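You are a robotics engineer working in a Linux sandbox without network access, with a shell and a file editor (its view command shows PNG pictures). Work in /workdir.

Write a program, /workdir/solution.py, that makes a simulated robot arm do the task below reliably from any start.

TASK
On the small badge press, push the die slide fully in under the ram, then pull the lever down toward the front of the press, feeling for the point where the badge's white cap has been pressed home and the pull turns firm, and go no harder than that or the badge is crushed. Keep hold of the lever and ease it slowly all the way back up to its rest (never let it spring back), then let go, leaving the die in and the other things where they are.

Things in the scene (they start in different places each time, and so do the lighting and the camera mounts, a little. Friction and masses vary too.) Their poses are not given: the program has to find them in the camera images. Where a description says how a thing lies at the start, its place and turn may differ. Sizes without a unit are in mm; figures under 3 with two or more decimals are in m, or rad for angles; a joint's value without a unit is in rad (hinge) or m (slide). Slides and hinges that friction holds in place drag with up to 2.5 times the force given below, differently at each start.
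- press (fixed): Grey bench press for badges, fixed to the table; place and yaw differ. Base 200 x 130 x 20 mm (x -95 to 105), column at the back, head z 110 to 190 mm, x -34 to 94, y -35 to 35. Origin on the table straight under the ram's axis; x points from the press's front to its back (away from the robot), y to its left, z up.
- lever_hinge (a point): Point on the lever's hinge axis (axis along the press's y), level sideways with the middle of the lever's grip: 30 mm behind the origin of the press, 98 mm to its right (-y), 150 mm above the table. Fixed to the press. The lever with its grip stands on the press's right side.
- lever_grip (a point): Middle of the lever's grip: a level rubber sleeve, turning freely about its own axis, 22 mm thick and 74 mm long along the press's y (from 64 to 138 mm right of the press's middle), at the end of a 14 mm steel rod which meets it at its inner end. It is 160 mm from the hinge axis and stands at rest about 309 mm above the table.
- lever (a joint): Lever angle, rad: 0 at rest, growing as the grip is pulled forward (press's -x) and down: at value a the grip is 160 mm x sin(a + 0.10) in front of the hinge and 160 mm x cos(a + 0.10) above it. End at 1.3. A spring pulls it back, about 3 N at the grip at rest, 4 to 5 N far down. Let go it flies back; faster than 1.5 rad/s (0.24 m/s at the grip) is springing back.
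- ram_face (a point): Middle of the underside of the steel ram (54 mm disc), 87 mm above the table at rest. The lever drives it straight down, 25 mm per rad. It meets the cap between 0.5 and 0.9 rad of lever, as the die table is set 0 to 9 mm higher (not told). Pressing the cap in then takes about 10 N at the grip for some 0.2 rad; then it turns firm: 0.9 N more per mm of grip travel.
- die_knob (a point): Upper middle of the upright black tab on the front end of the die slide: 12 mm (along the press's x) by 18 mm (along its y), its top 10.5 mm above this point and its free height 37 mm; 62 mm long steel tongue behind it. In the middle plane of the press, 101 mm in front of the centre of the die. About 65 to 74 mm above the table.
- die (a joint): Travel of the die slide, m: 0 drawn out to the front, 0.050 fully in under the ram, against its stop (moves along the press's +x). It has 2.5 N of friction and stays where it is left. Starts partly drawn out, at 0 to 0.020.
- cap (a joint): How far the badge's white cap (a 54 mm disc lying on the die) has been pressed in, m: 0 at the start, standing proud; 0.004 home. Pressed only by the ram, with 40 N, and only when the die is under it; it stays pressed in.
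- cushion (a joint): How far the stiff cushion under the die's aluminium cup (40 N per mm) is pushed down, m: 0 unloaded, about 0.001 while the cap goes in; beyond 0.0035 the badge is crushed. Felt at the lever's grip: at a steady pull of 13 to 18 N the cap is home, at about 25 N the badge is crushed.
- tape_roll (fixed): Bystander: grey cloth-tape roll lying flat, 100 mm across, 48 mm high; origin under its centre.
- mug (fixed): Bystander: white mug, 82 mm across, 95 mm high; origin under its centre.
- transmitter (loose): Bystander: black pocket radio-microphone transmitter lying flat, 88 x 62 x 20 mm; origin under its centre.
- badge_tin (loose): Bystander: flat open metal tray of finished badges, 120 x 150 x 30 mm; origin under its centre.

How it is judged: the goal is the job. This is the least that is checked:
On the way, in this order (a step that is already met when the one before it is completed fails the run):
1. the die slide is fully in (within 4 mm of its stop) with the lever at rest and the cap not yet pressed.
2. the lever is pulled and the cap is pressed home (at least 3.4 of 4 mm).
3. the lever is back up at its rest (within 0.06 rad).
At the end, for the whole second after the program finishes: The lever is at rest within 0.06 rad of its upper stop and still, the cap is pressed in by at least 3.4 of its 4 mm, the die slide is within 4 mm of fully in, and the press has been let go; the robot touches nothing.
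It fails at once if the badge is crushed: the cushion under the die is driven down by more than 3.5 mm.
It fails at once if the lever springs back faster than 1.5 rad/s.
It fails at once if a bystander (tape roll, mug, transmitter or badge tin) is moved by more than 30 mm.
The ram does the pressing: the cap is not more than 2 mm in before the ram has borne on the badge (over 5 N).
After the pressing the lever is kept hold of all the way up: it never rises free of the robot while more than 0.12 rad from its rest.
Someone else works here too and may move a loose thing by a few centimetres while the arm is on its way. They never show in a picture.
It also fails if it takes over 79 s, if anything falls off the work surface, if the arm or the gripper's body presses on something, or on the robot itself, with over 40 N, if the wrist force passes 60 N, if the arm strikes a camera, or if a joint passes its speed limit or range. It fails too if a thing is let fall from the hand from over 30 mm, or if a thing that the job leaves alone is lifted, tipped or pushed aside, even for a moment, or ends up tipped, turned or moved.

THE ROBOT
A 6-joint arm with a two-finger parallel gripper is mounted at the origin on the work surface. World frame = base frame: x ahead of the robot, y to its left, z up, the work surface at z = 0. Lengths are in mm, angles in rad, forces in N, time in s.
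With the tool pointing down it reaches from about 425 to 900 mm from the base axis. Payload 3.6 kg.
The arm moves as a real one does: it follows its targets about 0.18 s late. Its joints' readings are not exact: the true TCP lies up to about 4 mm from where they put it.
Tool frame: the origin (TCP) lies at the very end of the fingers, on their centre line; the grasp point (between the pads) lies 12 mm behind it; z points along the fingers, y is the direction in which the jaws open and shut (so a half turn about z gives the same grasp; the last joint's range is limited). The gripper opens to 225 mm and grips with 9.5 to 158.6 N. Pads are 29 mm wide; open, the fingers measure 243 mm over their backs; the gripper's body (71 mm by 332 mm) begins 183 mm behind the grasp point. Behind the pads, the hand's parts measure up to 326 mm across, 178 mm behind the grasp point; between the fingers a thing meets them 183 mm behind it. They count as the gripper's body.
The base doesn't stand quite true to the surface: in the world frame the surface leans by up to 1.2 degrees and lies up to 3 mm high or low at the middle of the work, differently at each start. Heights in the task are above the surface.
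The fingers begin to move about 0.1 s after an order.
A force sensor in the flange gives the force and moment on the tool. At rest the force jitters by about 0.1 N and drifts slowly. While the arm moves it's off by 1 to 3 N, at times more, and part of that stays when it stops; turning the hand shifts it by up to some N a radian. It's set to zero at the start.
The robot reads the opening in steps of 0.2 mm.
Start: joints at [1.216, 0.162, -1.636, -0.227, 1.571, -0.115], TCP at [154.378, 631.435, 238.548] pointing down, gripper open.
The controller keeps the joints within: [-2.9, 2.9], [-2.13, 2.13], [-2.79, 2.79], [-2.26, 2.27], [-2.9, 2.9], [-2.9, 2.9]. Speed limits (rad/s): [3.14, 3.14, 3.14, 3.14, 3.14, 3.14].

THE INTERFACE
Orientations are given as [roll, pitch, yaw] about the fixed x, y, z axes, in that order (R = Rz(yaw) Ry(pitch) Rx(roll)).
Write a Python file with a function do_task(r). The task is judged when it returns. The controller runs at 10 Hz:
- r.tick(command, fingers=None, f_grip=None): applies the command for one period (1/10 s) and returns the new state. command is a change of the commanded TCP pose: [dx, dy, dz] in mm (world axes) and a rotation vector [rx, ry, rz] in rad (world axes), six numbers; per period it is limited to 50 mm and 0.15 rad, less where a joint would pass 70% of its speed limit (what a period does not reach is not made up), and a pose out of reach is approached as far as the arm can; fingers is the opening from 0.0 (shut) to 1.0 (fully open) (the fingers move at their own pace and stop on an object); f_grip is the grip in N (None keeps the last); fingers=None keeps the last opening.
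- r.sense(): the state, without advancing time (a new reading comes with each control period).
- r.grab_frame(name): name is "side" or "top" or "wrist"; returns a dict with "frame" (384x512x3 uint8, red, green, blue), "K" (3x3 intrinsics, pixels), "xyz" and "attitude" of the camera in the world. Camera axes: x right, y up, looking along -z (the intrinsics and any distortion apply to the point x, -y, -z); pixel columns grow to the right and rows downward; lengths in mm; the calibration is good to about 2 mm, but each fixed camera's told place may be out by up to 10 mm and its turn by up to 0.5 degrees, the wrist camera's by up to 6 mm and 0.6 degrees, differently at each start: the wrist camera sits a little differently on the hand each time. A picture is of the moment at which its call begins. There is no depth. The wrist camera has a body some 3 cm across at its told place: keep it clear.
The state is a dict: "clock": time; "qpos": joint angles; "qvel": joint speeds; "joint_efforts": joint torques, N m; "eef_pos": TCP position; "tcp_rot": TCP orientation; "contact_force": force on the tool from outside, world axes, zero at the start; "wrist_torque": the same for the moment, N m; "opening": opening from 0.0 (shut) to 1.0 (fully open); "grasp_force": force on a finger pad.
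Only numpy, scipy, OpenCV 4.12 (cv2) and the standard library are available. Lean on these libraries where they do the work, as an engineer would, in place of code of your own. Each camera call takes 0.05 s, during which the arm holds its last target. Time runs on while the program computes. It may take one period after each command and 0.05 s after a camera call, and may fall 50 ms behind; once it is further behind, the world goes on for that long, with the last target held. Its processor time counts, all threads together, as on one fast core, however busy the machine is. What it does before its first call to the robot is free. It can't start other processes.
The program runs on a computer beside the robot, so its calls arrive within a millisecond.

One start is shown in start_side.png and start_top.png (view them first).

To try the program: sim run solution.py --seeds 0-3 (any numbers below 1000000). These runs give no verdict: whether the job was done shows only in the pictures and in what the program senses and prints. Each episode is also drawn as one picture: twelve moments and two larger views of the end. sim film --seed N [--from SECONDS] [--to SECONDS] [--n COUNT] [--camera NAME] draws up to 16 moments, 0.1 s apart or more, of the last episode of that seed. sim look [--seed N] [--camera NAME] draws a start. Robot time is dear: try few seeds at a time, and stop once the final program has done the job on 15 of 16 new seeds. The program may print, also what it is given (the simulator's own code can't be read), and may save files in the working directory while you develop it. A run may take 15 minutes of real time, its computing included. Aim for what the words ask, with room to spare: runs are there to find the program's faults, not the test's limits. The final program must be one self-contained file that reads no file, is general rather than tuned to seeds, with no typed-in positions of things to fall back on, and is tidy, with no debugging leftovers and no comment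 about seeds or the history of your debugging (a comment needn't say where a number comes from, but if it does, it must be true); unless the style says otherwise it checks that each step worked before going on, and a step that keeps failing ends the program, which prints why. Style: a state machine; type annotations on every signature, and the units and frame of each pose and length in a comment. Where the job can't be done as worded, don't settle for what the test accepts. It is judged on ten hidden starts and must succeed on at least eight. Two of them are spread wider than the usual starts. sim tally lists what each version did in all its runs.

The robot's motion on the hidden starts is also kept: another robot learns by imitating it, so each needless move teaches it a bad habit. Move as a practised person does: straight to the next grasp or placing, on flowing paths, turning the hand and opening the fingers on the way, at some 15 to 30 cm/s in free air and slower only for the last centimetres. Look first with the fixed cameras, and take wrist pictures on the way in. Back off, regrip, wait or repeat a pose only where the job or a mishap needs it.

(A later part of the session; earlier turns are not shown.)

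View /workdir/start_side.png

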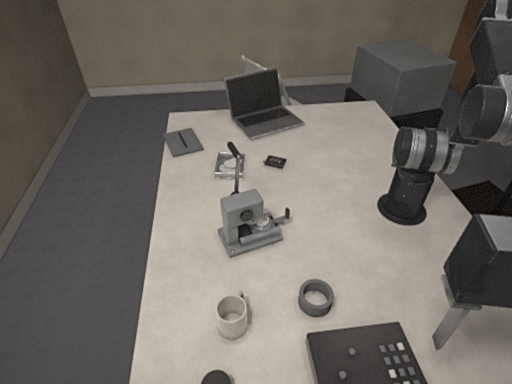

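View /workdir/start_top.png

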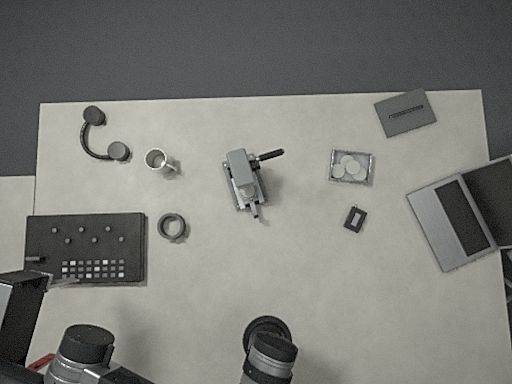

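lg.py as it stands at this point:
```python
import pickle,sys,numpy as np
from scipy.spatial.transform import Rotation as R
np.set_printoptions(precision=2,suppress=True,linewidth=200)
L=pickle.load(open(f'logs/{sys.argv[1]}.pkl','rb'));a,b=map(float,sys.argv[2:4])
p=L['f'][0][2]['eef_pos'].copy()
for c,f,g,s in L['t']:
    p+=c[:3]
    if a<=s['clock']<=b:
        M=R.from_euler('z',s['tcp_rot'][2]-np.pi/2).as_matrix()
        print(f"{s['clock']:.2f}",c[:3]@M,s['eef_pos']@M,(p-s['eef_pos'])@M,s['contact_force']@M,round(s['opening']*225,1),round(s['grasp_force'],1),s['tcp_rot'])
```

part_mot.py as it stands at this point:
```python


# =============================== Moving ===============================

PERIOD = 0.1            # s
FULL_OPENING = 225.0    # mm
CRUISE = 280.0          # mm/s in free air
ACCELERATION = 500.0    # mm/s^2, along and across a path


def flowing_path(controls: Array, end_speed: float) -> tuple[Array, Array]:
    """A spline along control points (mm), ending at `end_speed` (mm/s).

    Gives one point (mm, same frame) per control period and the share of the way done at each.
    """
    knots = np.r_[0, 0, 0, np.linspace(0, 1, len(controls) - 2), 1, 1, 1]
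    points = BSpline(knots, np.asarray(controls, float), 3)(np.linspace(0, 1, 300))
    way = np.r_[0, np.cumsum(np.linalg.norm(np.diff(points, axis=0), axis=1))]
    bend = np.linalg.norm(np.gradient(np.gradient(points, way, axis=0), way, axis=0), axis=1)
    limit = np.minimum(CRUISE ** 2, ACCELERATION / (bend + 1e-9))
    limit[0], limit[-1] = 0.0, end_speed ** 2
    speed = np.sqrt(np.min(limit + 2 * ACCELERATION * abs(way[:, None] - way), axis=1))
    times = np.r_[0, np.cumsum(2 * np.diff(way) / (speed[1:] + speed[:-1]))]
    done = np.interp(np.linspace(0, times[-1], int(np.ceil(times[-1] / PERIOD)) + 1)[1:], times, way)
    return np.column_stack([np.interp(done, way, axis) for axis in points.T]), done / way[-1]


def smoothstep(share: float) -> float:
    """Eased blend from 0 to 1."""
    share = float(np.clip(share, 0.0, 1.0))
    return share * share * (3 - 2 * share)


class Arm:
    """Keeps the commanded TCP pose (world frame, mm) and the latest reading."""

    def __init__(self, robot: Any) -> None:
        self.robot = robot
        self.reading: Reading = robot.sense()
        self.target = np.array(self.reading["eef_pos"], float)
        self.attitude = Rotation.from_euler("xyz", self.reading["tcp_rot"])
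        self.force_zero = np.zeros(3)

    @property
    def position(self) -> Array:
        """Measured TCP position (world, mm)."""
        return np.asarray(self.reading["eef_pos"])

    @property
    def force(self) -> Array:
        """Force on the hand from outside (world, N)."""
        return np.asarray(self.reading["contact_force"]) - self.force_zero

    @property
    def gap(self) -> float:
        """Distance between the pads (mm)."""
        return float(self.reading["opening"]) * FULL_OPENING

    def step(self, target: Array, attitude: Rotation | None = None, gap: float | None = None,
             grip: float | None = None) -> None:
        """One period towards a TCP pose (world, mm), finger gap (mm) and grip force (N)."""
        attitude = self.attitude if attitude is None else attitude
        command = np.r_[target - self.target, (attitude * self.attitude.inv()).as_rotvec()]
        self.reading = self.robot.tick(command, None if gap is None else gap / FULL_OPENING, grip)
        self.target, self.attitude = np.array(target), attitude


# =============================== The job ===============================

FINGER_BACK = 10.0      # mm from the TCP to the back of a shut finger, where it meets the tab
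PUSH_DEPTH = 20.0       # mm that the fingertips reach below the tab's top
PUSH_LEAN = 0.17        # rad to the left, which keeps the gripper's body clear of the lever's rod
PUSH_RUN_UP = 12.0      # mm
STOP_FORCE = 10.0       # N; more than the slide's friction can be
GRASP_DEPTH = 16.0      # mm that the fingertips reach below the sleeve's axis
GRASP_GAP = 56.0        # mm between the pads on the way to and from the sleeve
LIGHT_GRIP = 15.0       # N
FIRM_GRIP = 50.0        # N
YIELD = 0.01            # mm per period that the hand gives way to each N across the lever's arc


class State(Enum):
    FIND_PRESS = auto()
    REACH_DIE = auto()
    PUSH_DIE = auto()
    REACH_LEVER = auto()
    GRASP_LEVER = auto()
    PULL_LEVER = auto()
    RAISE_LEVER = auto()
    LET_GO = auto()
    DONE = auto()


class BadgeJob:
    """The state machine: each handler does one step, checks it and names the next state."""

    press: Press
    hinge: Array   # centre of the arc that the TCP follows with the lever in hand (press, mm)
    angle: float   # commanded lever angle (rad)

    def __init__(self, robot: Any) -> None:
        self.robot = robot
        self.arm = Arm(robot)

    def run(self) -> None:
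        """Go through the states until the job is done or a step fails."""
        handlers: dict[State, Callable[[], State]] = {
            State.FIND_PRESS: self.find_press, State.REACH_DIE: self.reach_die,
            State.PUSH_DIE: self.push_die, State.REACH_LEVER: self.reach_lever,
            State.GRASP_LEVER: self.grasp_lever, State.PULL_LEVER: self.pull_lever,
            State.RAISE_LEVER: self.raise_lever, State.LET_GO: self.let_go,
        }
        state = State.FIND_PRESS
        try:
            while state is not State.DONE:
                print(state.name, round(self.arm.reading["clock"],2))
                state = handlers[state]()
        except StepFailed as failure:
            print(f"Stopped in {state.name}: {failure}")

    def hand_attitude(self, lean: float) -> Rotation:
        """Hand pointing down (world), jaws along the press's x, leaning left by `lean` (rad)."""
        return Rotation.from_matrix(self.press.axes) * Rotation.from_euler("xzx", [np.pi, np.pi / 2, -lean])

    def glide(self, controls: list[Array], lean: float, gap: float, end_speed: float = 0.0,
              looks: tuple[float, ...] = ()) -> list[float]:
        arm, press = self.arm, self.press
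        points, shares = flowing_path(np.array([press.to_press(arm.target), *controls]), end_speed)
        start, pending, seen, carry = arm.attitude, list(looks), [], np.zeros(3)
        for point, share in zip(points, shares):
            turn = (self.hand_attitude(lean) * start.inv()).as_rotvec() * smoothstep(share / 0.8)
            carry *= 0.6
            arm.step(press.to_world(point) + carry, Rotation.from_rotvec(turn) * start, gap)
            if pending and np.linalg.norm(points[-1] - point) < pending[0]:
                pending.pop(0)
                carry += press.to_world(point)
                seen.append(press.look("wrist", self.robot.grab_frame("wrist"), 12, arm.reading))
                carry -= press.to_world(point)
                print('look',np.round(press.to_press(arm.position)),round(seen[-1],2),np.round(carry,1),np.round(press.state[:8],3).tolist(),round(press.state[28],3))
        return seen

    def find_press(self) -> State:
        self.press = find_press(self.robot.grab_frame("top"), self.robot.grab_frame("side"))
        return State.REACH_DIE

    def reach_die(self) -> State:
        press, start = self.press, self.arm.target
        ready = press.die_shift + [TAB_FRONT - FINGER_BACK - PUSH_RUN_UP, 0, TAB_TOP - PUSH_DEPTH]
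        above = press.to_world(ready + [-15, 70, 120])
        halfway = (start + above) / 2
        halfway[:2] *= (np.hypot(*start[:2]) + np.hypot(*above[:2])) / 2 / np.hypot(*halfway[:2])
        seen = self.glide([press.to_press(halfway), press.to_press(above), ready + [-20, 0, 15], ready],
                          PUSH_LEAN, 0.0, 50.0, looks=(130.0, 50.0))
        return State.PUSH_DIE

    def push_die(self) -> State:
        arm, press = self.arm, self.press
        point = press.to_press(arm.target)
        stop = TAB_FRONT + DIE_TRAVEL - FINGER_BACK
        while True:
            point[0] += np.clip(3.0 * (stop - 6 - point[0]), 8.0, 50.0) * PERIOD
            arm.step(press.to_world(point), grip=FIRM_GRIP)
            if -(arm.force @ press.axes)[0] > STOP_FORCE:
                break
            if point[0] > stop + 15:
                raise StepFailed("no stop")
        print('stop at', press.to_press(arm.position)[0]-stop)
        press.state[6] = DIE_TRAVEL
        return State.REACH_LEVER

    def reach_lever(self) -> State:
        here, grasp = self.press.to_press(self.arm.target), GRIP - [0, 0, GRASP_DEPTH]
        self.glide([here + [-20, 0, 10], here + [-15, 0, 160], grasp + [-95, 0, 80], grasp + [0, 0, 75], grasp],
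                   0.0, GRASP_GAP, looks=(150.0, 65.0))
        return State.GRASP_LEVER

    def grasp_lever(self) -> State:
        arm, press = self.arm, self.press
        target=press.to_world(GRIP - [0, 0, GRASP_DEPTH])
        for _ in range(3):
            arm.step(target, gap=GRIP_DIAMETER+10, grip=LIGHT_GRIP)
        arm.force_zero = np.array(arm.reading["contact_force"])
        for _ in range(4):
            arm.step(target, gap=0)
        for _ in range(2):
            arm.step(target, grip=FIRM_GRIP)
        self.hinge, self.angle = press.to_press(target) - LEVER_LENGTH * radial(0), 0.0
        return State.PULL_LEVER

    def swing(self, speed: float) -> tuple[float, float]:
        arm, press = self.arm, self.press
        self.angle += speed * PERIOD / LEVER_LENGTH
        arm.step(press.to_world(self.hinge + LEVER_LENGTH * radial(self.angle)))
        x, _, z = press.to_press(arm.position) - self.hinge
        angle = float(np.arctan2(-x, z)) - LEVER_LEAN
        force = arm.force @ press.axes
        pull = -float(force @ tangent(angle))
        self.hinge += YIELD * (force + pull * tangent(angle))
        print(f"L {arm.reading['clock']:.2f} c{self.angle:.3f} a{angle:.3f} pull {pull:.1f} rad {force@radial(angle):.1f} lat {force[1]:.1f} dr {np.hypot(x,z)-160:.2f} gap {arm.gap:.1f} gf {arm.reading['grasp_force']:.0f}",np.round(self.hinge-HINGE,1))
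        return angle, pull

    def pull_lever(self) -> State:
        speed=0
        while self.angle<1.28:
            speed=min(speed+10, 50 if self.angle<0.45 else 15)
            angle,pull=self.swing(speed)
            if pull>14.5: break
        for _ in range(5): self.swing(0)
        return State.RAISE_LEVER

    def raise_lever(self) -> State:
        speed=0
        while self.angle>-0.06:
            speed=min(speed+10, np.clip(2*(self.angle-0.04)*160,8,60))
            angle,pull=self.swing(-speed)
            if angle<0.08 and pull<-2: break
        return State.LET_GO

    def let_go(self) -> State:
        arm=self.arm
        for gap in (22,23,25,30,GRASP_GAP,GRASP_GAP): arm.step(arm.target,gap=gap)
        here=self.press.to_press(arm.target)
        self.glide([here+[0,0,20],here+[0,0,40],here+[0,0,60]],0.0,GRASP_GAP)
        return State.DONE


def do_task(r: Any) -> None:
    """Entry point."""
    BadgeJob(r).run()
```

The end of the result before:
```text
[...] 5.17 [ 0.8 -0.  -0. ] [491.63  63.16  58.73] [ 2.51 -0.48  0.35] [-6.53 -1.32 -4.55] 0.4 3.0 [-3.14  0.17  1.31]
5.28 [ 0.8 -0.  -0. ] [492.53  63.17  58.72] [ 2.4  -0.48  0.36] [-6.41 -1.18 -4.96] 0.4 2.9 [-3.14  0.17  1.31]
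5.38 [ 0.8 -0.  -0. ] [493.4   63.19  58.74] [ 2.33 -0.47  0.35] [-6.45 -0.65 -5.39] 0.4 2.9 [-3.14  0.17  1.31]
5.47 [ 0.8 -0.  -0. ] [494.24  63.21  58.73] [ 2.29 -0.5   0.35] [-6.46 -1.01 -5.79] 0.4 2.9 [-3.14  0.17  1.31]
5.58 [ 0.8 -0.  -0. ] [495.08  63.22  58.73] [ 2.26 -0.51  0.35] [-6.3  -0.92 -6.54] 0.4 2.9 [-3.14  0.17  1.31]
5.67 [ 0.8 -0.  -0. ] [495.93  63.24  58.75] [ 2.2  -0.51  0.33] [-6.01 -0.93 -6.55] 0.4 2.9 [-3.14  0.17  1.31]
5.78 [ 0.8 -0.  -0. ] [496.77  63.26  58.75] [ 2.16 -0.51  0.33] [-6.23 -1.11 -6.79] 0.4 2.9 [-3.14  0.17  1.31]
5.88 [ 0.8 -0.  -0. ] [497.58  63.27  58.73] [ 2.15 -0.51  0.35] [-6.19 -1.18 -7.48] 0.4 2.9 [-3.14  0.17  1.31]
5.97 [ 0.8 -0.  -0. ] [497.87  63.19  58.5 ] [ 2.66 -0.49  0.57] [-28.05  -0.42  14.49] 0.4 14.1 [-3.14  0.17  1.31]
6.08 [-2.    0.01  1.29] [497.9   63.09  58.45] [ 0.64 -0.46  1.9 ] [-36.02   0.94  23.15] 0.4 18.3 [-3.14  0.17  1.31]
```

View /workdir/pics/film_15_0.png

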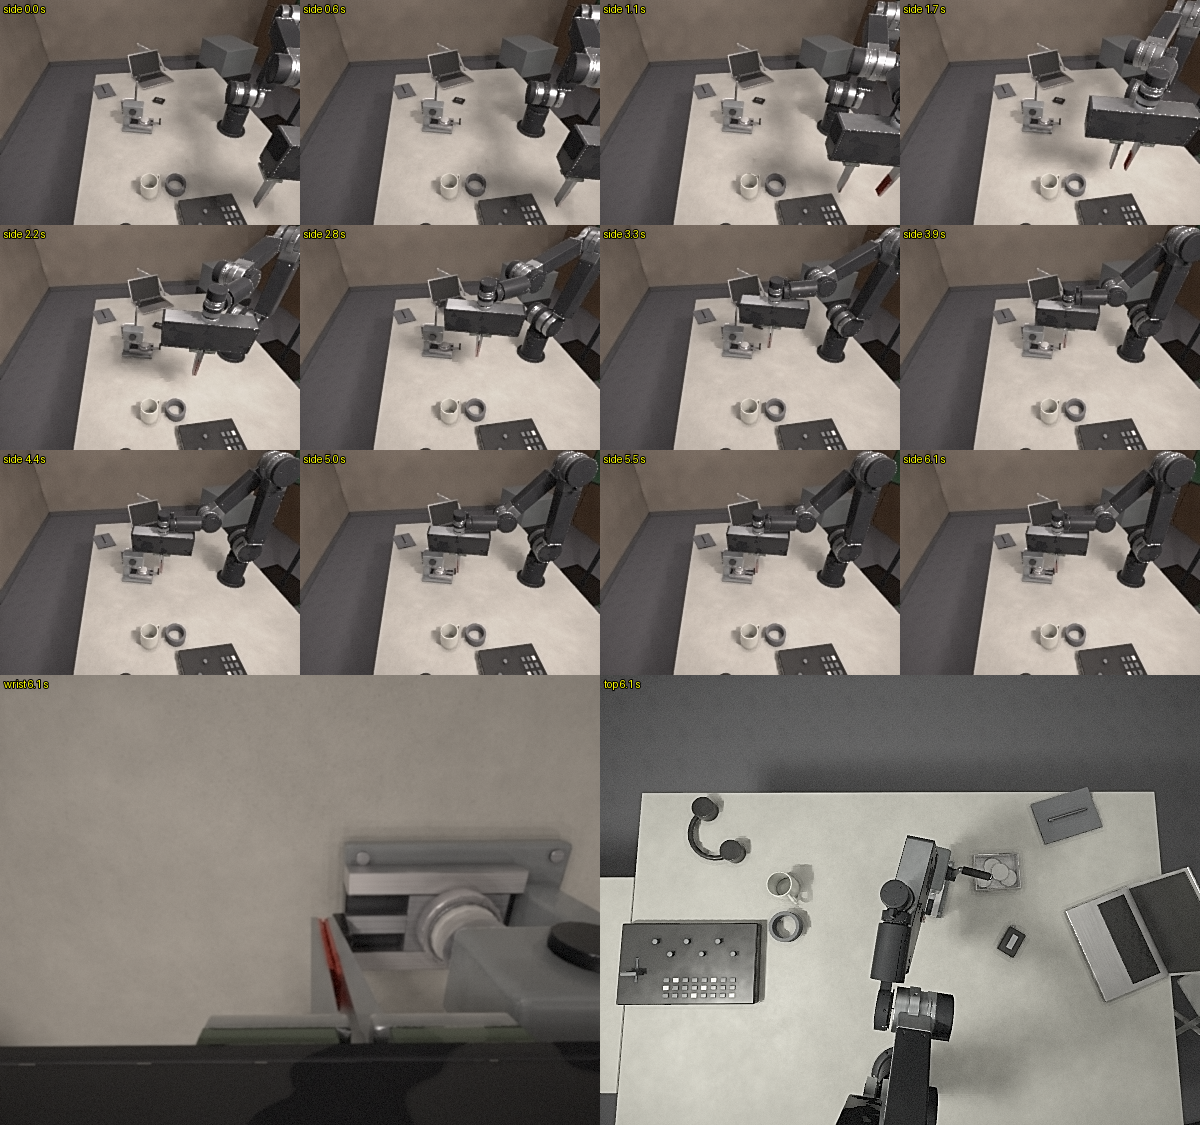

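```bash
cd /workdir; python3 - <<'E'
s=open('part_mot.py').read()
s=s.replace("FINGER_BACK = 10.0 ","PUSH_GAP=20.0\nFINGER_BACK = 12.0+PUSH_GAP/2 ").replace("PUSH_LEAN, 0.0, 50.0","PUSH_LEAN, PUSH_GAP, 50.0").replace("arm.step(press.to_world(point), grip=FIRM_GRIP)","arm.step(press.to_world(point), grip=9.5)")
s=s.replace("8.0, 50.0) * PERIOD","4.0, 50.0) * PERIOD").replace("YIELD = 0.01","YIELD = 0.005").replace("FIRM_GRIP = 50","FIRM_GRIP = 35")
s=s.replace("        press.state[6] = DIE_TRAVEL\n","        press.state[6] = DIE_TRAVEL\n        arm.step(arm.position-press.axes[:,0]*1)\n")
s=s.replace("here + [-20, 0, 10], here + [-15, 0, 160]","here + [-25, 0, 0], here + [-15, 0, 160]")
open('part_mot.py','w').write(s)
E
cat part_vis.py part_mot.py logwrap.py > dev.py; sim run dev.py --seeds 0;python3 lg.py 4116 4 14
```

```text
seed 0: ran (22.66 s, 0.26 s of it while the program computed)
  peaks (forces smoothed over 0.04 s; joint_speed as a share of its limit): {'wrist_N': 36.22, 'joint_speed': 0.29}
  printed:
    FIND_PRESS 0.0
    REACH_DIE 0.0
    look [-229.  117.  150.] 0.72 [3.  1.5 0.3] [613.046, -99.623, -1.046, 0.0, 0.002, -0.265, 8.994, 2.922] -0.016
    look [-204.   47.  115.] 0.76 [ 1.6 -0.2 -0.5] [612.246, -98.707, -0.339, -0.003, 0.002, -0.261, 9.308, 3.117] -0.014
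    PUSH_DIE 3.86
    stop at -39.157549419503596
    REACH_LEVER 4.46
    look [-143.  -36.  260.] 0.52 [-0.3  2.  -1.1] [611.636, -100.263, 0.324, -0.003, 0.005, -0.26, 49.799, 2.208] -0.012
    look [-30. -98. 360.] 0.45 [-0.   0.1 -0. ] [611.636, -100.263, 0.324, -0.003, 0.005, -0.26, 49.799, 2.208] -0.012
    GRASP_LEVER 7.16
    PULL_LEVER 8.06
    L 8.16 c0.006 a0.009 pull -34.0 rad 8.9 lat -3.3 dr -0.90 gap 21.2 gf 35 [ -0.  -0. -16.]
    L 8.26 c0.019 a0.010 pull -27.4 rad 19.3 lat -5.5 dr -1.12 gap 21.2 gf 35 [ -0.   -0.  -15.9]
    L 8.36 c0.038 a0.011 pull -17.1 rad 30.2 lat -6.9 dr -1.40 gap 21.1 gf 35 [ -0.   -0.1 -15.7]
    L 8.46 c0.062 a0.014 pull 3.6 rad 15.0 lat -7.9 dr -1.29 gap 21.1 gf 35 [ -0.   -0.1 -15.6]
    L 8.56 c0.094 a0.030 pull 3.3 rad 16.3 lat -12.7 dr -1.31 gap 21.1 gf 35 [ -0.1  -0.2 -15.6]
    L 8.66 c0.125 a0.056 pull 3.0 rad 15.5 lat -16.1 dr -1.31 gap 21.1 gf 35 [ -0.1  -0.3 -15.5]
    L 8.76 c0.156 a0.086 pull 3.6 rad 16.2 lat -14.9 dr -1.35 gap 21.1 gf 35 [ -0.1  -0.3 -15.4]
    L 8.86 c0.188 a0.117 pull 2.8 rad 16.2 lat -15.4 dr -1.37 gap 21.1 gf 35 [ -0.1  -0.4 -15.3]
    L 8.96 c0.219 a0.148 pull 3.2 rad 17.3 lat -15.2 dr -1.41 gap 21.1 gf 35 [ -0.1  -0.5 -15.2]
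    L 9.06 c0.250 a0.180 pull 2.8 rad 17.9 lat -14.3 dr -1.44 gap 21.1 gf 35 [ -0.1  -0.6 -15.1]
    L 9.16 c0.281 a0.211 pull 3.6 rad 18.4 lat -13.0 dr -1.47 gap 21.1 gf 35 [ -0.2  -0.6 -15.1]
    L 9.26 c0.312 a0.243 pull 3.5 rad 19.3 lat -12.7 dr -1.50 gap 21.1 gf 35 [ -0.2  -0.7 -15. ]
    L 9.36 c0.344 a0.275 pull 3.6 rad 19.4 lat -11.4 dr -1.54 gap 21.1 gf 35 [ -0.2  -0.7 -14.9]
    L 9.46 c0.375 a0.306 pull 3.7 rad 20.5 lat -11.5 dr -1.56 gap 21.1 gf 35 [ -0.3  -0.8 -14.8]
    L 9.56 c0.406 a0.339 pull 3.9 rad 20.9 lat -10.4 dr -1.62 gap 21.1 gf 35 [ -0.3  -0.9 -14.7]
    L 9.66 c0.438 a0.371 pull 4.2 rad 21.6 lat -10.6 dr -1.67 gap 21.1 gf 35 [ -0.4  -0.9 -14.6]
    L 9.76 c0.469 a0.403 pull 4.1 rad 22.2 lat -9.5 dr -1.70 gap 21.1 gf 35 [ -0.4  -1.  -14.5]
    L 9.86 c0.478 a0.434 pull 3.0 rad 22.9 lat -9.1 dr -1.74 gap 21.1 gf 35 [ -0.5  -1.  -14.4]
    L 9.96 c0.488 a0.456 pull 3.6 rad 22.1 lat -8.8 dr -1.79 gap 21.1 gf 35 [ -0.5  -1.  -14.3]
    L 10.06 c0.497 a0.471 pull 4.1 rad 21.3 lat -7.4 dr -1.86 gap 21.1 gf 35 [ -0.6  -1.1 -14.2]
    L 10.16 c0.506 a0.483 pull 4.0 rad 20.5 lat -7.2 dr -1.92 gap 21.1 gf 35 [ -0.7  -1.1 -14.1]
    L 10.26 c0.516 a0.493 pull 3.7 rad 19.7 lat -7.3 dr -1.97 gap 21.1 gf 35 [ -0.7  -1.2 -14. ]
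    L 10.36 c0.525 a0.504 pull 4.3 rad 18.8 lat -7.3 dr -2.04 gap 21.1 gf 35 [ -0.8  -1.2 -14. ]
    L 10.46 c0.534 a0.514 pull 4.1 rad 17.9 lat -6.5 dr -2.08 gap 21.1 gf 35 [ -0.8  -1.2 -13.9]
    L 10.56 c0.544 a0.525 pull 4.1 rad 17.3 lat -6.1 dr -2.13 gap 21.1 gf 35 [ -0.9  -1.3 -13.8]
    L 10.66 c0.553 a0.535 pull 4.8 rad 15.9 lat -6.2 dr -2.17 gap 21.1 gf 35 [ -0.9  -1.3 -13.8]
    L 10.76 c0.563 a0.545 pull 4.2 rad 15.6 lat -6.0 dr -2.20 gap 21.1 gf 35 [ -1.   -1.3 -13.7]
    L 10.86 c0.572 a0.555 pull 4.3 rad 14.6 lat -5.3 dr -2.24 gap 21.1 gf 35 [ -1.   -1.3 -13.6]
    L 10.96 c0.581 a0.565 pull 4.2 rad 13.1 lat -4.8 dr -2.27 gap 21.1 gf 35 [ -1.   -1.4 -13.6]
    L 11.06 c0.591 a0.575 pull 4.4 rad 12.4 lat -4.8 dr -2.29 gap 21.1 gf 35 [ -1.1  -1.4 -13.5]
    L 11.16 c0.600 a0.585 pull 3.7 rad 12.1 lat -4.4 dr -2.31 gap 21.1 gf 35 [ -1.1  -1.4 -13.5]
    L 11.26 c0.609 a0.595 pull 4.0 rad 11.2 lat -4.6 dr -2.34 gap 21.1 gf 35 [ -1.2  -1.4 -13.5]
    L 11.36 c0.619 a0.605 pull 3.8 rad 10.5 lat -3.8 dr -2.35 gap 21.1 gf 35 [ -1.2  -1.5 -13.4]
    L 11.46 c0.628 a0.615 pull 4.5 rad 9.2 lat -3.6 dr -2.36 gap 21.1 gf 35 [ -1.2  -1.5 -13.4]
    L 11.56 c0.638 a0.625 pull 4.3 rad 9.6 lat -4.3 dr -2.37 gap 21.1 gf 35 [ -1.3  -1.5 -13.3]
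    L 11.66 c0.647 a0.635 pull 4.6 rad 8.8 lat -4.1 dr -2.37 gap 21.1 gf 35 [ -1.3  -1.5 -13.3]
    L 11.76 c0.656 a0.644 pull 4.5 rad 8.0 lat -3.9 dr -2.38 gap 21.1 gf 35 [ -1.3  -1.5 -13.3]
    L 11.86 c0.666 a0.654 pull 4.5 rad 7.6 lat -3.7 dr -2.38 gap 21.1 gf 35 [ -1.3  -1.6 -13.3]
    L 11.96 c0.675 a0.664 pull 4.7 rad 6.4 lat -3.6 dr -2.38 gap 21.1 gf 35 [ -1.4  -1.6 -13.2]
    L 12.06 c0.684 a0.674 pull 4.4 rad 6.1 lat -3.4 dr -2.38 gap 21.1 gf 35 [ -1.4  -1.6 -13.2]
    L 12.16 c0.694 a0.683 pull 4.3 rad 5.9 lat -3.3 dr -2.37 gap 21.1 gf 35 [ -1.4  -1.6 -13.2]
    L 12.26 c0.703 a0.692 pull 5.3 rad 5.6 lat -3.2 dr -2.37 gap 21.1 gf 35 [ -1.4  -1.6 -13.2]
    L 12.36 c0.713 a0.700 pull 6.1 rad 4.8 lat -3.3 dr -2.37 gap 21.1 gf 35 [ -1.4  -1.6 -13.2]
    L 12.46 c0.722 a0.707 pull 6.9 rad 4.8 lat -3.3 dr -2.37 gap 21.1 gf 35 [ -1.5  -1.7 -13.1]
    L 12.56 c0.731 a0.715 pull 8.2 rad 4.2 lat -3.1 dr -2.37 gap 21.1 gf 35 [ -1.5  -1.7 -13.1]
    L 12.66 c0.741 a0.723 pull 9.7 rad 4.0 lat -3.0 dr -2.37 gap 21.1 gf 35 [ -1.5  -1.7 -13.1]
    L 12.76 c0.750 a0.730 pull 10.2 rad 4.1 lat -3.2 dr -2.38 gap 21.1 gf 35 [ -1.5  -1.7 -13.1]
    L 12.86 c0.759 a0.738 pull 10.7 rad 3.8 lat -3.2 dr -2.38 gap 21.1 gf 35 [ -1.5  -1.7 -13.1]
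    L 12.96 c0.769 a0.747 pull 11.3 rad 3.9 lat -3.1 dr -2.37 gap 21.1 gf 35 [ -1.5  -1.7 -13.1]
    L 13.06 c0.778 a0.757 pull 11.0 rad 3.9 lat -2.9 dr -2.37 gap 21.1 gf 35 [ -1.5  -1.7 -13.1]
    L 13.16 c0.788 a0.766 pull 11.1 rad 4.3 lat -2.9 dr -2.36 gap 21.1 gf 35 [ -1.6  -1.8 -13. ]
    L 13.26 c0.797 a0.776 pull 10.9 rad 4.3 lat -2.7 dr -2.36 gap 21.1 gf 35 [ -1.6  -1.8 -13. ]
    L 13.36 c0.806 a0.785 pull 10.8 rad 4.7 lat -2.6 dr -2.35 gap 21.1 gf 35 [ -1.6  -1.8 -13. ]
    L 13.46 c0.816 a0.795 pull 10.8 rad 5.2 lat -2.3 dr -2.35 gap 21.1 gf 35 [ -1.6  -1.8 -13. ]
    L 13.56 c0.825 a0.804 pull 10.9 rad 5.1 lat -2.4 dr -2.34 gap 21.1 gf 35 [ -1.6  -1.8 -13. ]
    L 13.66 c0.834 a0.814 pull 11.1 rad 4.7 lat -2.5 dr -2.34 gap 21.1 gf 35 [ -1.7  -1.8 -13. ]
    L 13.76 c0.844 a0.824 pull 11.0 rad 4.8 lat -2.1 dr -2.33 gap 21.1 gf 35 [ -1.7  -1.8 -13. ]
    L 13.86 c0.853 a0.833 pull 11.0 rad 5.3 lat -2.2 dr -2.32 gap 21.1 gf 35 [ -1.7  -1.8 -12.9]
    L 13.96 c0.863 a0.843 pull 11.1 rad 6.2 lat -2.1 dr -2.33 gap 21.1 gf 35 [ -1.7  -1.9 -12.9]
    L 14.06 c0.872 a0.852 pull 11.1 rad 5.5 lat -1.4 dr -2.32 gap 21.1 gf 35 [ -1.7  -1.9 -12.9]
    L 14.16 c0.881 a0.862 pull 11.2 rad 5.3 lat -1.5 dr -2.32 gap 21.1 gf 35 [ -1.8  -1.9 -12.9]
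    L 14.26 c0.891 a0.871 pull 11.0 rad 5.2 lat -1.8 dr -2.31 gap 21.1 gf 35 [ -1.8  -1.9 -12.9]
    L 14.36 c0.900 a0.881 pull 11.0 rad 5.2 lat -1.7 dr -2.30 gap 21.1 gf 35 [ -1.8  -1.9 -12.9]
    L 14.46 c0.909 a0.890 pull 11.3 rad 4.9 lat -1.7 dr -2.30 gap 21.1 gf 35 [ -1.8  -1.9 -12.8]
    L 14.56 c0.919 a0.900 pull 11.5 rad 5.3 lat -1.7 dr -2.29 gap 21.1 gf 35 [ -1.8  -1.9 -12.8]
    L 14.66 c0.928 a0.909 pull 12.0 rad 6.2 lat -1.3 dr -2.31 gap 21.1 gf 35 [ -1.9  -1.9 -12.8]
    L 14.76 c0.938 a0.917 pull 13.1 rad 6.8 lat -1.0 dr -2.33 gap 21.1 gf 35 [ -1.9  -1.9 -12.8]
    L 14.86 c0.947 a0.925 pull 13.9 rad 7.8 lat -1.0 dr -2.35 gap 21.1 gf 35 [ -1.9  -1.9 -12.8]
    L 14.96 c0.956 a0.934 pull 15.0 rad 8.7 lat -0.5 dr -2.38 gap 21.1 gf 35 [ -2.   -1.9 -12.8]
    L 15.06 c0.956 a0.941 pull 15.5 rad 9.0 lat -0.1 dr -2.41 gap 21.1 gf 35 [ -2.   -1.9 -12.7]
    L 15.16 c0.956 a0.945 pull 15.9 rad 8.9 lat -0.5 dr -2.44 gap 21.1 gf 35 [ -2.1  -1.9 -12.7]
    L 15.26 c0.956 a0.946 pull 16.3 rad 8.5 lat -0.7 dr -2.48 gap 21.1 gf 35 [ -2.1  -1.9 -12.7]
    L 15.36 c0.956 a0.946 pull 16.4 rad 7.6 lat -0.8 dr -2.51 gap 21.1 gf 35 [ -2.1  -1.9 -12.7]
    L 15.46 c0.956 a0.946 pull 16.6 rad 6.9 lat -0.6 dr -2.53 gap 21.1 gf 35 [ -2.2  -1.9 -12.7]
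    RAISE_LEVER 15.46
    L 15.56 c0.950 a0.946 pull 16.4 rad 6.7 lat -1.1 dr -2.57 gap 21.1 gf 35 [ -2.2  -1.9 -12.6]
    L 15.66 c0.938 a0.946 pull 16.1 rad 6.3 lat -0.8 dr -2.60 gap 21.1 gf 35 [ -2.2  -1.9 -12.6]
    L 15.76 c0.919 a0.946 pull 16.6 rad 6.4 lat -0.8 dr -2.63 gap 21.1 gf 35 [ -2.2  -2.  -12.6]
    L 15.86 c0.894 a0.936 pull 13.4 rad -1.4 lat -0.7 dr -2.59 gap 21.1 gf 35 [ -2.2  -2.  -12.6]
    L 15.96 c0.863 a0.907 pull 9.5 rad -21.2 lat -1.0 dr -2.39 gap 21.2 gf 35 [ -2.1  -2.  -12.7]
    L 16.06 c0.825 a0.877 pull 6.5 rad -31.8 lat -0.7 dr -2.22 gap 21.2 gf 35 [ -2.   -2.  -12.8]
    L 16.16 c0.788 a0.851 pull 3.0 rad -34.1 lat 1.5 dr -2.08 gap 21.2 gf 35 [ -1.9  -2.  -12.9]
    L 16.26 c0.750 a0.821 pull 3.2 rad -31.7 lat 2.5 dr -2.04 gap 21.2 gf 35 [ -1.7  -1.9 -12.9]
    L 16.36 c0.713 a0.786 pull 3.4 rad -28.7 lat 2.2 dr -2.03 gap 21.2 gf 35 [ -1.6  -1.9 -13. ]
    L 16.46 c0.675 a0.750 pull 3.5 rad -24.7 lat 1.2 dr -2.06 gap 21.2 gf 35 [ -1.5  -1.9 -13.1]
    L 16.56 c0.638 a0.714 pull 3.0 rad -21.0 lat 0.5 dr -2.09 gap 21.2 gf 35 [ -1.5  -1.9 -13.2]
    L 16.66 c0.600 a0.677 pull 3.1 rad -17.5 lat 0.1 dr -2.15 gap 21.2 gf 35 [ -1.4  -1.9 -13.3]
    L 16.76 c0.563 a0.640 pull 2.9 rad -14.8 lat -0.1 dr -2.20 gap 21.1 gf 35 [ -1.4  -1.9 -13.3]
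    L 16.86 c0.525 a0.602 pull 3.5 rad -12.6 lat -0.9 dr -2.27 gap 21.1 gf 35 [ -1.3  -1.9 -13.4]
    L 16.96 c0.488 a0.565 pull 2.8 rad -10.7 lat -1.6 dr -2.34 gap 21.1 gf 35 [ -1.3  -1.9 -13.4]
    L 17.06 c0.450 a0.527 pull 3.4 rad -9.0 lat -1.4 dr -2.41 gap 21.1 gf 35 [ -1.3  -1.9 -13.4]
    L 17.16 c0.413 a0.489 pull 2.7 rad -7.4 lat -1.2 dr -2.47 gap 21.1 gf 35 [ -1.2  -1.9 -13.5]
    L 17.26 c0.375 a0.451 pull 2.8 rad -6.9 lat -1.7 dr -2.54 gap 21.1 gf 35 [ -1.2  -2.  -13.5]
    L 17.36 c0.338 a0.413 pull 2.4 rad -6.2 lat -2.2 dr -2.61 gap 21.1 gf 35 [ -1.2  -2.  -13.5]
    L 17.46 c0.300 a0.375 pull 2.3 rad -5.7 lat -1.8 dr -2.68 gap 21.1 gf 35 [ -1.2  -2.  -13.5]
    L 17.56 c0.263 a0.337 pull 1.7 rad -5.4 lat -1.5 dr -2.75 gap 21.1 gf 35 [ -1.2  -2.  -13.6]
    L 17.66 c0.225 a0.300 pull 1.8 rad -6.6 lat -1.7 dr -2.74 gap 21.1 gf 35 [ -1.2  -2.  -13.6]
    L 17.76 c0.188 a0.261 pull 1.9 rad -6.3 lat -1.8 dr -2.77 gap 21.1 gf 35 [ -1.1  -2.  -13.6]
    L 17.86 c0.158 a0.224 pull 2.6 rad -8.6 lat -1.2 dr -2.79 gap 21.1 gf 35 [ -1.1  -2.  -13.7]
    L 17.96 c0.135 a0.192 pull 2.4 rad -7.3 lat -0.9 dr -2.81 gap 21.1 gf 35 [ -1.1  -2.  -13.7]
    L 18.06 c0.116 a0.164 pull 2.3 rad -10.0 lat -0.7 dr -2.78 gap 21.1 gf 35 [ -1.1  -2.  -13.8]
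    L 18.16 c0.101 a0.141 pull 2.2 rad -11.0 lat -0.4 dr -2.76 gap 21.1 gf 35 [ -1.1  -2.  -13.8]
    L 18.26 c0.088 a0.123 pull 2.1 rad -11.8 lat -0.4 dr -2.71 gap 21.1 gf 35 [ -1.1  -2.  -13.9]
    L 18.36 c0.079 a0.109 pull 2.1 rad -13.4 lat 0.2 dr -2.63 gap 21.1 gf 35 [ -1.1  -2.  -13.9]
    L 18.46 c0.071 a0.096 pull 2.1 rad -14.2 lat 0.6 dr -2.56 gap 21.1 gf 35 [ -1.1  -2.  -14. ]
    L 18.56 c0.065 a0.087 pull 1.7 rad -14.3 lat 0.7 dr -2.52 gap 21.1 gf 35 [ -1.   -2.  -14.1]
    L 18.66 c0.060 a0.080 pull 2.0 rad -16.3 lat 1.3 dr -2.44 gap 21.1 gf 35 [ -1.   -2.  -14.2]
    L 18.76 c0.055 a0.073 pull 1.7 rad -16.6 lat 1.8 dr -2.35 gap 21.1 gf 35 [ -1.   -2.  -14.2]
    L 18.86 c0.050 a0.067 pull 1.8 rad -16.6 lat 1.8 dr -2.26 gap 21.1 gf 35 [ -1.   -2.  -14.3]
    L 18.96 c0.045 a0.062 pull 2.0 rad -17.5 lat 1.4 dr -2.19 gap 21.1 gf 35 [ -1.   -2.  -14.4]
    L 19.06 c0.040 a0.057 pull 1.8 rad -17.6 lat 2.0 dr -2.10 gap 21.1 gf 35 [ -1.   -2.  -14.5]
    L 19.16 c0.035 a0.052 pull 1.7 rad -17.3 lat 2.2 dr -2.03 gap 21.1 gf 35 [ -1.   -2.  -14.6]
    L 19.26 c0.030 a0.046 pull 1.6 rad -17.7 lat 2.8 dr -1.94 gap 21.1 gf 35 [ -0.9  -1.9 -14.7]
    L 19.36 c0.025 a0.041 pull 1.2 rad -18.3 lat 2.3 dr -1.87 gap 21.1 gf 35 [ -0.9  -1.9 -14.8]
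    L 19.46 c0.020 a0.036 pull 1.5 rad -18.7 lat 2.7 dr -1.75 gap 21.1 gf 35 [ -0.9  -1.9 -14.8]
    L 19.56 c0.015 a0.030 pull 2.1 rad -18.1 lat 2.8 dr -1.69 gap 21.1 gf 35 [ -0.9  -1.9 -14.9]
    L 19.66 c0.010 a0.025 pull 1.5 rad -18.1 lat 4.0 dr -1.59 gap 21.1 gf 35 [ -0.9  -1.9 -15. ]
    L 19.76 c0.005 a0.020 pull 1.7 rad -17.9 lat 3.6 dr -1.53 gap 21.1 gf 35 [ -0.9  -1.9 -15.1]
    L 19.86 c-0.000 a0.014 pull 1.8 rad -17.1 lat 3.4 dr -1.45 gap 21.1 gf 35 [ -0.9  -1.9 -15.2]
    L 19.96 c-0.005 a0.009 pull 1.7 rad -16.7 lat 3.7 dr -1.38 gap 21.1 gf 35 [ -0.9  -1.8 -15.3]
    L 20.06 c-0.010 a0.008 pull -8.2 rad -12.9 lat 6.0 dr -1.37 gap 21.1 gf 35 [ -0.9  -1.8 -15.3]
    LET_GO 20.06
    log 4116
seed 0 drawn, picture: /workdir/pics/film_16_0.png
1 run
4.06 [ 5.    0.01 -0.01] [435.16  65.15  62.53] [ 9.18 -1.55 -4.22] [ 0.72 -0.23 -0.19] 20.1 0.0 [3.14 0.17 1.31]
4.16 [ 5.   -0.   -0.01] [436.43  63.23  57.83] [13.02 -0.43  0.47] [-1.06 -1.11 -2.93] 20.1 0.0 [-3.14  0.17  1.31]
4.26 [ 5.   -0.   -0.01] [442.58  62.99  57.6 ] [11.87 -0.27  0.69] [ 0.45 -0.63 -1.11] 20.1 0.0 [-3.14  0.17  1.31]
4.36 [ 5.   -0.   -0.01] [448.93  63.07  58.03] [10.52 -0.31  0.26] [-10.93  -0.31   4.84] 19.9 7.2 [-3.14  0.17  1.31]
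4.46 [-11.53   0.31  -0.26] [453.11  63.03  57.98] [-5.18 -0.01  0.05] [-2.73 -0.11  0.6 ] 19.9 2.7 [-3.14  0.17  1.31]
4.56 [-2.31  0.    0.25] [453.2   63.08  58.15] [-7.58 -0.02  0.13] [-1.92 -0.23 -4.79] 19.9 2.1 [-3.14  0.17  1.31]
4.66 [-5.66 -0.02  3.31] [450.51  62.87  58.55] [-10.56   0.2    3.04] [-6.6   1.79 -8.05] 28.2 3.1 [-3.14  0.17  1.31]
4.76 [-5.05 -0.18  9.02] [448.13  62.98  61.85] [-13.28   0.32   8.77] [-5.3  -0.07 -7.55] 41.1 2.9 [3.14 0.17 1.31]
4.86 [-3.05 -0.54 14.7 ] [443.23  62.35  67.6 ] [-11.44   0.41  17.71] [ 2.27 -0.71 -1.38] 53.1 0.0 [3.14 0.17 1.31]
4.96 [-0.79 -1.14 19.62] [436.35  61.21  76.02] [-5.3   0.09 28.92] [-1.26 -0.41 -4.09] 55.6 0.0 [-3.14  0.17  1.31]
5.06 [ 1.55 -2.08 24.18] [434.1   60.37  91.44] [-1.56 -0.73 37.68] [-0.46 -0.62 -3.73] 56.0 0.0 [-3.14  0.17  1.31]
5.16 [ 3.77 -3.22 26.48] [434.68  58.75 111.69] [ 1.69 -2.68 43.91] [-1.75 -0.5  -3.97] 56.0 0.0 [-3.14  0.16  1.31]
5.26 [ 5.45 -4.36 26.04] [437.36  56.36 135.36] [ 4.46 -4.7  46.28] [-0.09 -0.16 -1.61] 56.0 0.0 [-3.14  0.15  1.31]
5.36 [ 6.97 -5.76 25.4 ] [441.77  52.86 160.58] [ 7.01 -6.95 46.46] [-0.63  0.69 -0.84] 56.0 0.0 [-3.14  0.14  1.31]
5.46 [ 8.52 -7.39 24.49] [447.66  48.07 186.  ] [ 9.64 -9.51 45.53] [-1.13  0.06 -0.77] 56.0 0.0 [-3.14  0.13  1.31]
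5.56 [10.09 -8.79 23.4 ] [455.01  41.83 210.92] [ 12.38 -12.05  44.01] [-0.38  0.67  0.16] 56.0 0.0 [-3.14  0.11  1.31]
5.66 [11.74 -9.87 22.17] [463.75  34.2  235.68] [ 15.37 -14.21  41.42] [ 0.35  0.82 -1.91] 56.0 0.0 [-3.14  0.09  1.31]
5.76 [ 13.52 -10.6   20.77] [474.61  25.42 261.3 ] [ 18.02 -15.83  36.57] [-0.43 -0.28  0.58] 56.0 0.0 [3.14 0.08 1.31]
5.91 [ 15.95 -11.64  19.5 ] [490.45  12.18 290.71] [ 18.14 -14.15  26.66] [-0.75  0.31 -0.13] 56.0 0.0 [3.13 0.05 1.31]
6.01 [ 18.17 -11.13  17.26] [501.9    2.87 306.83] [ 24.85 -16.49  27.8 ] [-1.41  1.22 -0.35] 56.0 0.0 [3.14 0.04 1.31]
6.11 [20.08 -9.48 13.83] [517.39  -7.64 323.98] [ 29.44 -15.79  24.47] [-0.88  0.09  0.63] 56.0 0.0 [3.14 0.03 1.31]
6.21 [19.63 -6.54  8.71] [535.36 -17.72 339.49] [ 31.1  -12.38  17.68] [-1.05 -1.31  1.24] 56.0 0.0 [3.14 0.02 1.31]
6.31 [17.56 -4.16  3.43] [554.22 -26.07 351.29] [29.8 -8.2  9.3] [-0.77 -1.61  1.29] 56.0 0.0 [3.14 0.02 1.31]
6.41 [14.65 -2.52 -1.3 ] [572.34 -32.16 358.34] [26.33 -4.66  0.95] [ 0.17 -0.68  1.37] 56.0 0.0 [3.14 0.01 1.31]
6.51 [11.9  -1.49 -5.39] [588.55 -36.31 360.58] [22.02 -2.06 -6.68] [-0.61 -1.16  1.16] 56.0 0.0 [3.14 0.01 1.31]
6.66 [ 9.51 -0.85 -9.43] [603.94 -38.73 355.61] [ 16.13  -0.57 -11.14] [0.3  0.49 1.42] 56.0 0.0 [-3.14  0.01  1.31]
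6.76 [  7.16  -0.45 -14.18] [612.29 -39.5  349.24] [ 14.94  -0.26 -18.96] [-1.1   0.13 -1.14] 56.0 0.0 [-3.14  0.    1.31]
6.86 [  3.72  -0.17 -15.74] [623.54 -41.16 343.41] [  7.4    1.26 -28.86] [ 1.21 -0.23  4.21] 56.0 0.0 [3.14 0.01 1.31]
6.96 [  1.12  -0.05 -11.52] [629.93 -42.31 331.11] [  2.13   2.37 -28.08] [ 0.45 -0.39  0.44] 56.0 0.0 [3.14 0.01 1.31]
7.06 [ 0.22 -0.02 -6.96] [632.95 -42.87 318.16] [ -0.67   2.91 -22.09] [ 0.36 -0.05 -0.4 ] 56.0 0.0 [3.14 0.01 1.31]
7.16 [ 0.01 -0.01 -2.33] [634.02 -43.08 307.98] [ -1.74   3.09 -14.24] [0.56 0.73 0.43] 56.0 0.0 [3.14 0.   1.31]
7.26 [ 0. -0.  0.] [633.56 -42.61 300.74] [-1.28  2.53 -7.  ] [-0.07 -0.39 -1.14] 56.0 0.0 [-3.14  0.    1.31]
7.36 [0. 0. 0.] [633.09 -42.36 297.26] [-0.85  1.63 -3.53] [ 0.17 -0.22 -0.45] 47.7 0.0 [-3.14  0.    1.31]
7.46 [0. 0. 0.] [632.8  -42.22 295.83] [-0.6   0.85 -2.1 ] [-0.04  0.06  0.21] 35.5 0.0 [-3.14  0.    1.31]
7.56 [0. 0. 0.] [632.63 -41.46 295.15] [-0.41  0.33 -1.41] [0.4  0.13 0.27] 32.4 0.0 [-3.14  0.    1.31]
7.66 [0. 0. 0.] [632.16 -40.86 294.48] [ 0.08  0.08 -0.74] [-33.43  -0.47   5.83] 23.9 16.4 [-3.14  0.    1.31]
7.76 [0. 0. 0.] [631.07 -40.73 292.92] [ 1.16 -0.06  0.82] [-29.95  -3.6    1.71] 22.0 15.1 [-3.13  0.    1.31]
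7.86 [0. 0. 0.] [630.96 -40.71 292.75] [ 1.28 -0.08  0.99] [-29.76  -4.16   2.06] 21.8 15.0 [-3.13  0.    1.31]
7.96 [0. 0. 0.] [630.88 -40.75 292.68] [ 1.36 -0.02  1.05] [-34.93  -3.23   5.57] 21.2 35.0 [-3.13  0.    1.31]
8.06 [0. 0. 0.] [630.9  -40.76 292.7 ] [ 1.34 -0.04  1.03] [-34.76  -3.21   5.32] 21.2 35.0 [-3.13  0.    1.31]
8.16 [-1.   0.  -0.1] [630.87 -40.77 292.69] [ 0.37 -0.02  0.95] [-34.84  -3.22   5.54] 21.2 35.0 [-3.13  0.    1.31]
8.26 [-1.99 -0.02 -0.17] [630.77 -40.76 292.51] [-1.52 -0.01  0.96] [-29.34  -5.39  16.56] 21.2 35.0 [-3.13  0.    1.31]
8.36 [-2.99 -0.03 -0.27] [630.58 -40.81 292.3 ] [-4.31 -0.    0.9 ] [-20.26  -6.71  28.4 ] 21.1 35.0 [-3.13  0.    1.31]
8.46 [-3.97 -0.03 -0.43] [630.11 -40.67 292.52] [-7.82 -0.15  0.25] [ 1.92 -7.78 15.57] 21.1 35.0 [-3.14  0.    1.31]
8.56 [-4.93 -0.04 -0.79] [627.57 -40.56 292.27] [-10.21  -0.28  -0.29] [  1.18 -12.57  16.78] 21.1 35.0 [-3.14  0.    1.31]
8.66 [-4.91 -0.06 -0.94] [623.46 -40.52 291.77] [-11.    -0.4   -0.73] [  0.56 -16.04  16.04] 21.1 35.0 [-3.14  0.01  1.31]
8.76 [-4.87 -0.08 -1.09] [618.84 -39.92 291.03] [-11.22  -0.46  -1.08] [  0.63 -14.83  16.81] 21.1 35.0 [-3.14  0.01  1.31]
8.86 [-4.84 -0.08 -1.24] [614.11 -39.05 290.14] [-11.27  -0.55  -1.43] [ -0.66 -15.26  16.71] 21.1 35.0 [-3.14  0.01  1.31]
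8.96 [-4.8  -0.09 -1.39] [609.31 -38.18 289.06] [-11.2   -0.62  -1.74] [ -1.04 -15.12  17.78] 21.1 35.0 [-3.14  0.01  1.31]
9.06 [-4.75 -0.1  -1.53] [604.49 -37.64 287.83] [-11.1   -0.68  -2.04] [ -2.2  -14.22  18.26] 21.1 35.0 [-3.14  0.01  1.31]
9.16 [-4.7  -0.09 -1.68] [599.66 -37.96 286.45] [-11.    -0.75  -2.35] [ -2.09 -12.9   18.88] 21.1 35.0 [-3.14  0.01  1.31]
9.26 [-4.65 -0.09 -1.82] [594.88 -38.06 284.92] [-10.87  -0.79  -2.64] [ -3.15 -12.59  19.6 ] 21.1 35.0 [-3.14  0.01  1.31]
9.36 [-4.59 -0.08 -1.96] [590.13 -38.16 283.23] [-10.71  -0.84  -2.91] [ -3.68 -11.27  19.66] 21.1 35.0 [-3.14  0.01  1.31]
9.46 [-4.53 -0.08 -2.1 ] [585.45 -38.24 281.41] [-10.56  -0.89  -3.19] [ -4.59 -11.36  20.54] 21.1 35.0 [-3.14  0.01  1.31]
9.56 [-4.46 -0.08 -2.24] [580.78 -38.3  279.39] [-10.36  -0.95  -3.41] [ -5.21 -10.31  20.83] 21.1 35.0 [-3.14  0.01  1.31]
9.66 [-4.39 -0.07 -2.38] [576.19 -38.38 277.23] [-10.15  -0.99  -3.63] [ -5.93 -10.46  21.46] 21.1 35.0 [-3.14  0.01  1.31]
9.76 [-4.31 -0.07 -2.51] [571.64 -38.46 274.94] [-9.93 -1.04 -3.85] [-7.01 -9.4  21.76] 21.1 35.0 [-3.14  0.01  1.31]
9.86 [-1.32 -0.05 -0.71] [567.34 -38.51 272.6 ] [-6.94 -1.07 -2.22] [-9.01 -8.99 21.48] 21.1 35.0 [-3.14  0.01  1.31]
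9.96 [-1.31 -0.05 -0.72] [564.3  -38.53 270.85] [-5.22 -1.13 -1.19] [-8.51 -8.75 20.93] 21.1 35.0 [-3.14  0.01  1.31]
10.06 [-1.31 -0.05 -0.74] [562.28 -38.58 269.65] [-4.51 -1.18 -0.73] [-7.97 -7.29 20.39] 21.1 35.0 [-3.13  0.01  1.31]
10.16 [-1.3  -0.04 -0.75] [560.68 -38.61 268.66] [-4.21 -1.21 -0.5 ] [-7.86 -7.06 19.58] 21.1 35.0 [-3.13  0.01  1.31]
10.26 [-1.29 -0.04 -0.77] [559.2  -38.65 267.76] [-4.02 -1.25 -0.36] [-7.92 -7.22 18.69] 21.1 35.0 [-3.13  0.01  1.31]
10.36 [-1.28 -0.04 -0.78] [557.81 -38.65 266.85] [-3.91 -1.29 -0.24] [-7.07 -7.26 18.17] 21.1 35.0 [-3.13  0.01  1.31]
10.46 [-1.27 -0.04 -0.8 ] [556.44 -38.69 265.97] [-3.81 -1.32 -0.16] [-6.88 -6.4  17.23] 21.1 35.0 [-3.13  0.01  1.31]
10.56 [-1.26 -0.04 -0.82] [555.09 -38.71 265.07] [-3.73 -1.37 -0.08] [-6.74 -6.04 16.66] 21.1 35.0 [-3.13  0.    1.31]
10.66 [-1.25 -0.04 -0.83] [553.75 -38.73 264.16] [-3.63 -1.4   0.01] [-5.53 -6.11 15.9 ] 21.1 35.0 [-3.13  0.    1.31]
10.76 [-1.24 -0.04 -0.85] [552.43 -38.76 263.24] [-3.55 -1.44  0.08] [-6.03 -5.92 15.26] 21.1 35.0 [-3.13  0.    1.31]
10.86 [-1.23 -0.04 -0.86] [551.13 -38.77 262.33] [-3.49 -1.48  0.14] [-5.45 -5.25 14.41] 21.1 35.0 [-3.13  0.    1.31]
10.96 [-1.22 -0.03 -0.88] [549.83 -38.79 261.36] [-3.4  -1.53  0.22] [-4.8  -4.73 13.13] 21.1 35.0 [-3.13  0.    1.31]
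11.06 [-1.21 -0.03 -0.89] [548.55 -38.83 260.42] [-3.33 -1.55  0.27] [-4.32 -4.72 12.69] 21.1 35.0 [-3.13  0.    1.31]
11.16 [-1.19 -0.03 -0.91] [547.29 -38.83 259.47] [-3.27 -1.58  0.31] [-4.79 -4.28 11.91] 21.1 35.0 [-3.13  0.    1.31]
11.26 [-1.19 -0.03 -0.92] [546.04 -38.83 258.49] [-3.2  -1.61  0.38] [-4.11 -4.49 11.44] 21.1 35.0 [-3.13  0.    1.31]
11.36 [-1.17 -0.03 -0.93] [544.8  -38.86 257.52] [-3.14 -1.64  0.42] [-3.9  -3.76 10.7 ] 21.1 35.0 [-3.13  0.    1.31]
11.46 [-1.16 -0.02 -0.95] [543.59 -38.87 256.54] [-3.09 -1.65  0.45] [-2.65 -3.47 10.12] 21.1 35.0 [-3.13  0.    1.31]
11.56 [-1.15 -0.02 -0.96] [542.38 -38.85 255.54] [-3.04 -1.71  0.48] [-3.14 -4.17 10.21] 21.1 35.0 [-3.13  0.    1.31]
11.66 [-1.14 -0.03 -0.97] [541.24 -38.83 254.59] [-3.03 -1.74  0.46] [-2.45 -3.99  9.81] 21.1 35.0 [-3.13  0.    1.31]
11.76 [-1.13 -0.03 -0.99] [540.09 -38.83 253.59] [-3.01 -1.77  0.48] [-2.13 -3.86  9.16] 21.1 35.0 [-3.13  0.    1.31]
11.86 [-1.12 -0.02 -1.  ] [538.92 -38.83 252.57] [-2.96 -1.78  0.49] [-1.92 -3.61  8.83] 21.1 35.0 [-3.13  0.    1.31]
11.96 [-1.11 -0.02 -1.01] [537.77 -38.8  251.54] [-2.92 -1.84  0.51] [-1.03 -3.55  8.03] 21.1 35.0 [-3.13  0.    1.31]
12.06 [-1.09 -0.02 -1.03] [536.66 -38.81 250.52] [-2.9  -1.87  0.51] [-1.14 -3.34  7.63] 21.1 35.0 [-3.13  0.    1.31]
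12.16 [-1.08 -0.02 -1.04] [535.53 -38.82 249.48] [-2.86 -1.89  0.5 ] [-1.13 -3.25  7.39] 21.1 35.0 [-3.13  0.    1.31]
12.26 [-1.07 -0.02 -1.05] [534.54 -38.79 248.54] [-2.94 -1.93  0.4 ] [-0.3  -3.11  7.91] 21.1 35.0 [-3.13  0.    1.31]
12.36 [-1.06 -0.02 -1.06] [533.68 -38.79 247.7 ] [-3.14 -1.96  0.18] [ 0.86 -3.25  7.93] 21.1 35.0 [-3.13  0.    1.31]
12.46 [-1.05 -0.02 -1.07] [532.82 -38.78 246.85] [-3.32 -1.98 -0.04] [ 1.33 -3.24  8.5 ] 21.1 35.0 [-3.13  0.    1.31]
12.56 [-1.04 -0.02 -1.08] [531.96 -38.8  245.99] [-3.51 -2.01 -0.26] [ 2.54 -3.05  9.02] 21.1 35.0 [-3.13  0.    1.31]
12.66 [-1.03 -0.02 -1.09] [531.11 -38.78 245.12] [-3.68 -2.04 -0.49] [ 3.67 -2.95 10.01] 21.1 35.0 [-3.13  0.    1.31]
12.76 [-1.02 -0.02 -1.1 ] [530.26 -38.8  244.23] [-3.85 -2.05 -0.7 ] [ 3.91 -3.08 10.51] 21.1 35.0 [-3.13  0.    1.31]
12.86 [-1.   -0.02 -1.11] [529.43 -38.79 243.35] [-4.03 -2.08 -0.93] [ 4.35 -3.06 10.73] 21.1 35.0 [-3.14  0.    1.31]
12.96 [-0.99 -0.02 -1.12] [528.47 -38.8  242.33] [-4.06 -2.11 -1.04] [ 4.59 -3.05 11.23] 21.1 35.0 [-3.14  0.    1.31]
13.06 [-0.98 -0.02 -1.13] [527.44 -38.79 241.19] [-4.01 -2.15 -1.03] [ 4.26 -2.85 11.02] 21.1 35.0 [-3.14  0.    1.31]
13.16 [-0.97 -0.02 -1.14] [526.45 -38.8  240.09] [-3.99 -2.17 -1.07] [ 3.9  -2.76 11.42] 21.1 35.0 [-3.14  0.    1.31]
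13.26 [-0.96 -0.02 -1.15] [525.44 -38.8  238.94] [-3.95 -2.18 -1.07] [ 3.66 -2.64 11.32] 21.1 35.0 [-3.14  0.    1.31]
13.36 [-0.95 -0.02 -1.16] [524.47 -38.81 237.83] [-3.93 -2.21 -1.12] [ 3.18 -2.48 11.57] 21.1 35.0 [-3.14  0.    1.31]
13.46 [-0.94 -0.02 -1.17] [523.49 -38.82 236.68] [-3.9  -2.23 -1.13] [ 2.72 -2.19 11.84] 21.1 35.0 [-3.14  0.    1.31]
13.56 [-0.93 -0.02 -1.17] [522.52 -38.79 235.51] [-3.86 -2.25 -1.13] [ 2.7  -2.33 11.9 ] 21.1 35.0 [-3.14  0.    1.31]
13.66 [-0.92 -0.02 -1.18] [521.56 -38.81 234.35] [-3.83 -2.28 -1.15] [ 3.06 -2.41 11.9 ] 21.1 35.0 [-3.14  0.    1.31]
13.76 [-0.91 -0.02 -1.19] [520.62 -38.8  233.16] [-3.79 -2.31 -1.16] [ 2.82 -2.03 11.88] 21.1 35.0 [-3.14  0.    1.31]
13.86 [-0.9  -0.02 -1.2 ] [519.69 -38.8  232.  ] [-3.76 -2.31 -1.2 ] [ 2.29 -2.11 12.16] 21.1 35.0 [-3.14  0.    1.31]
13.96 [-0.89 -0.02 -1.21] [518.77 -38.82 230.79] [-3.74 -2.34 -1.2 ] [ 1.55 -1.97 12.85] 21.1 35.0 [-3.14  0.    1.31]
```

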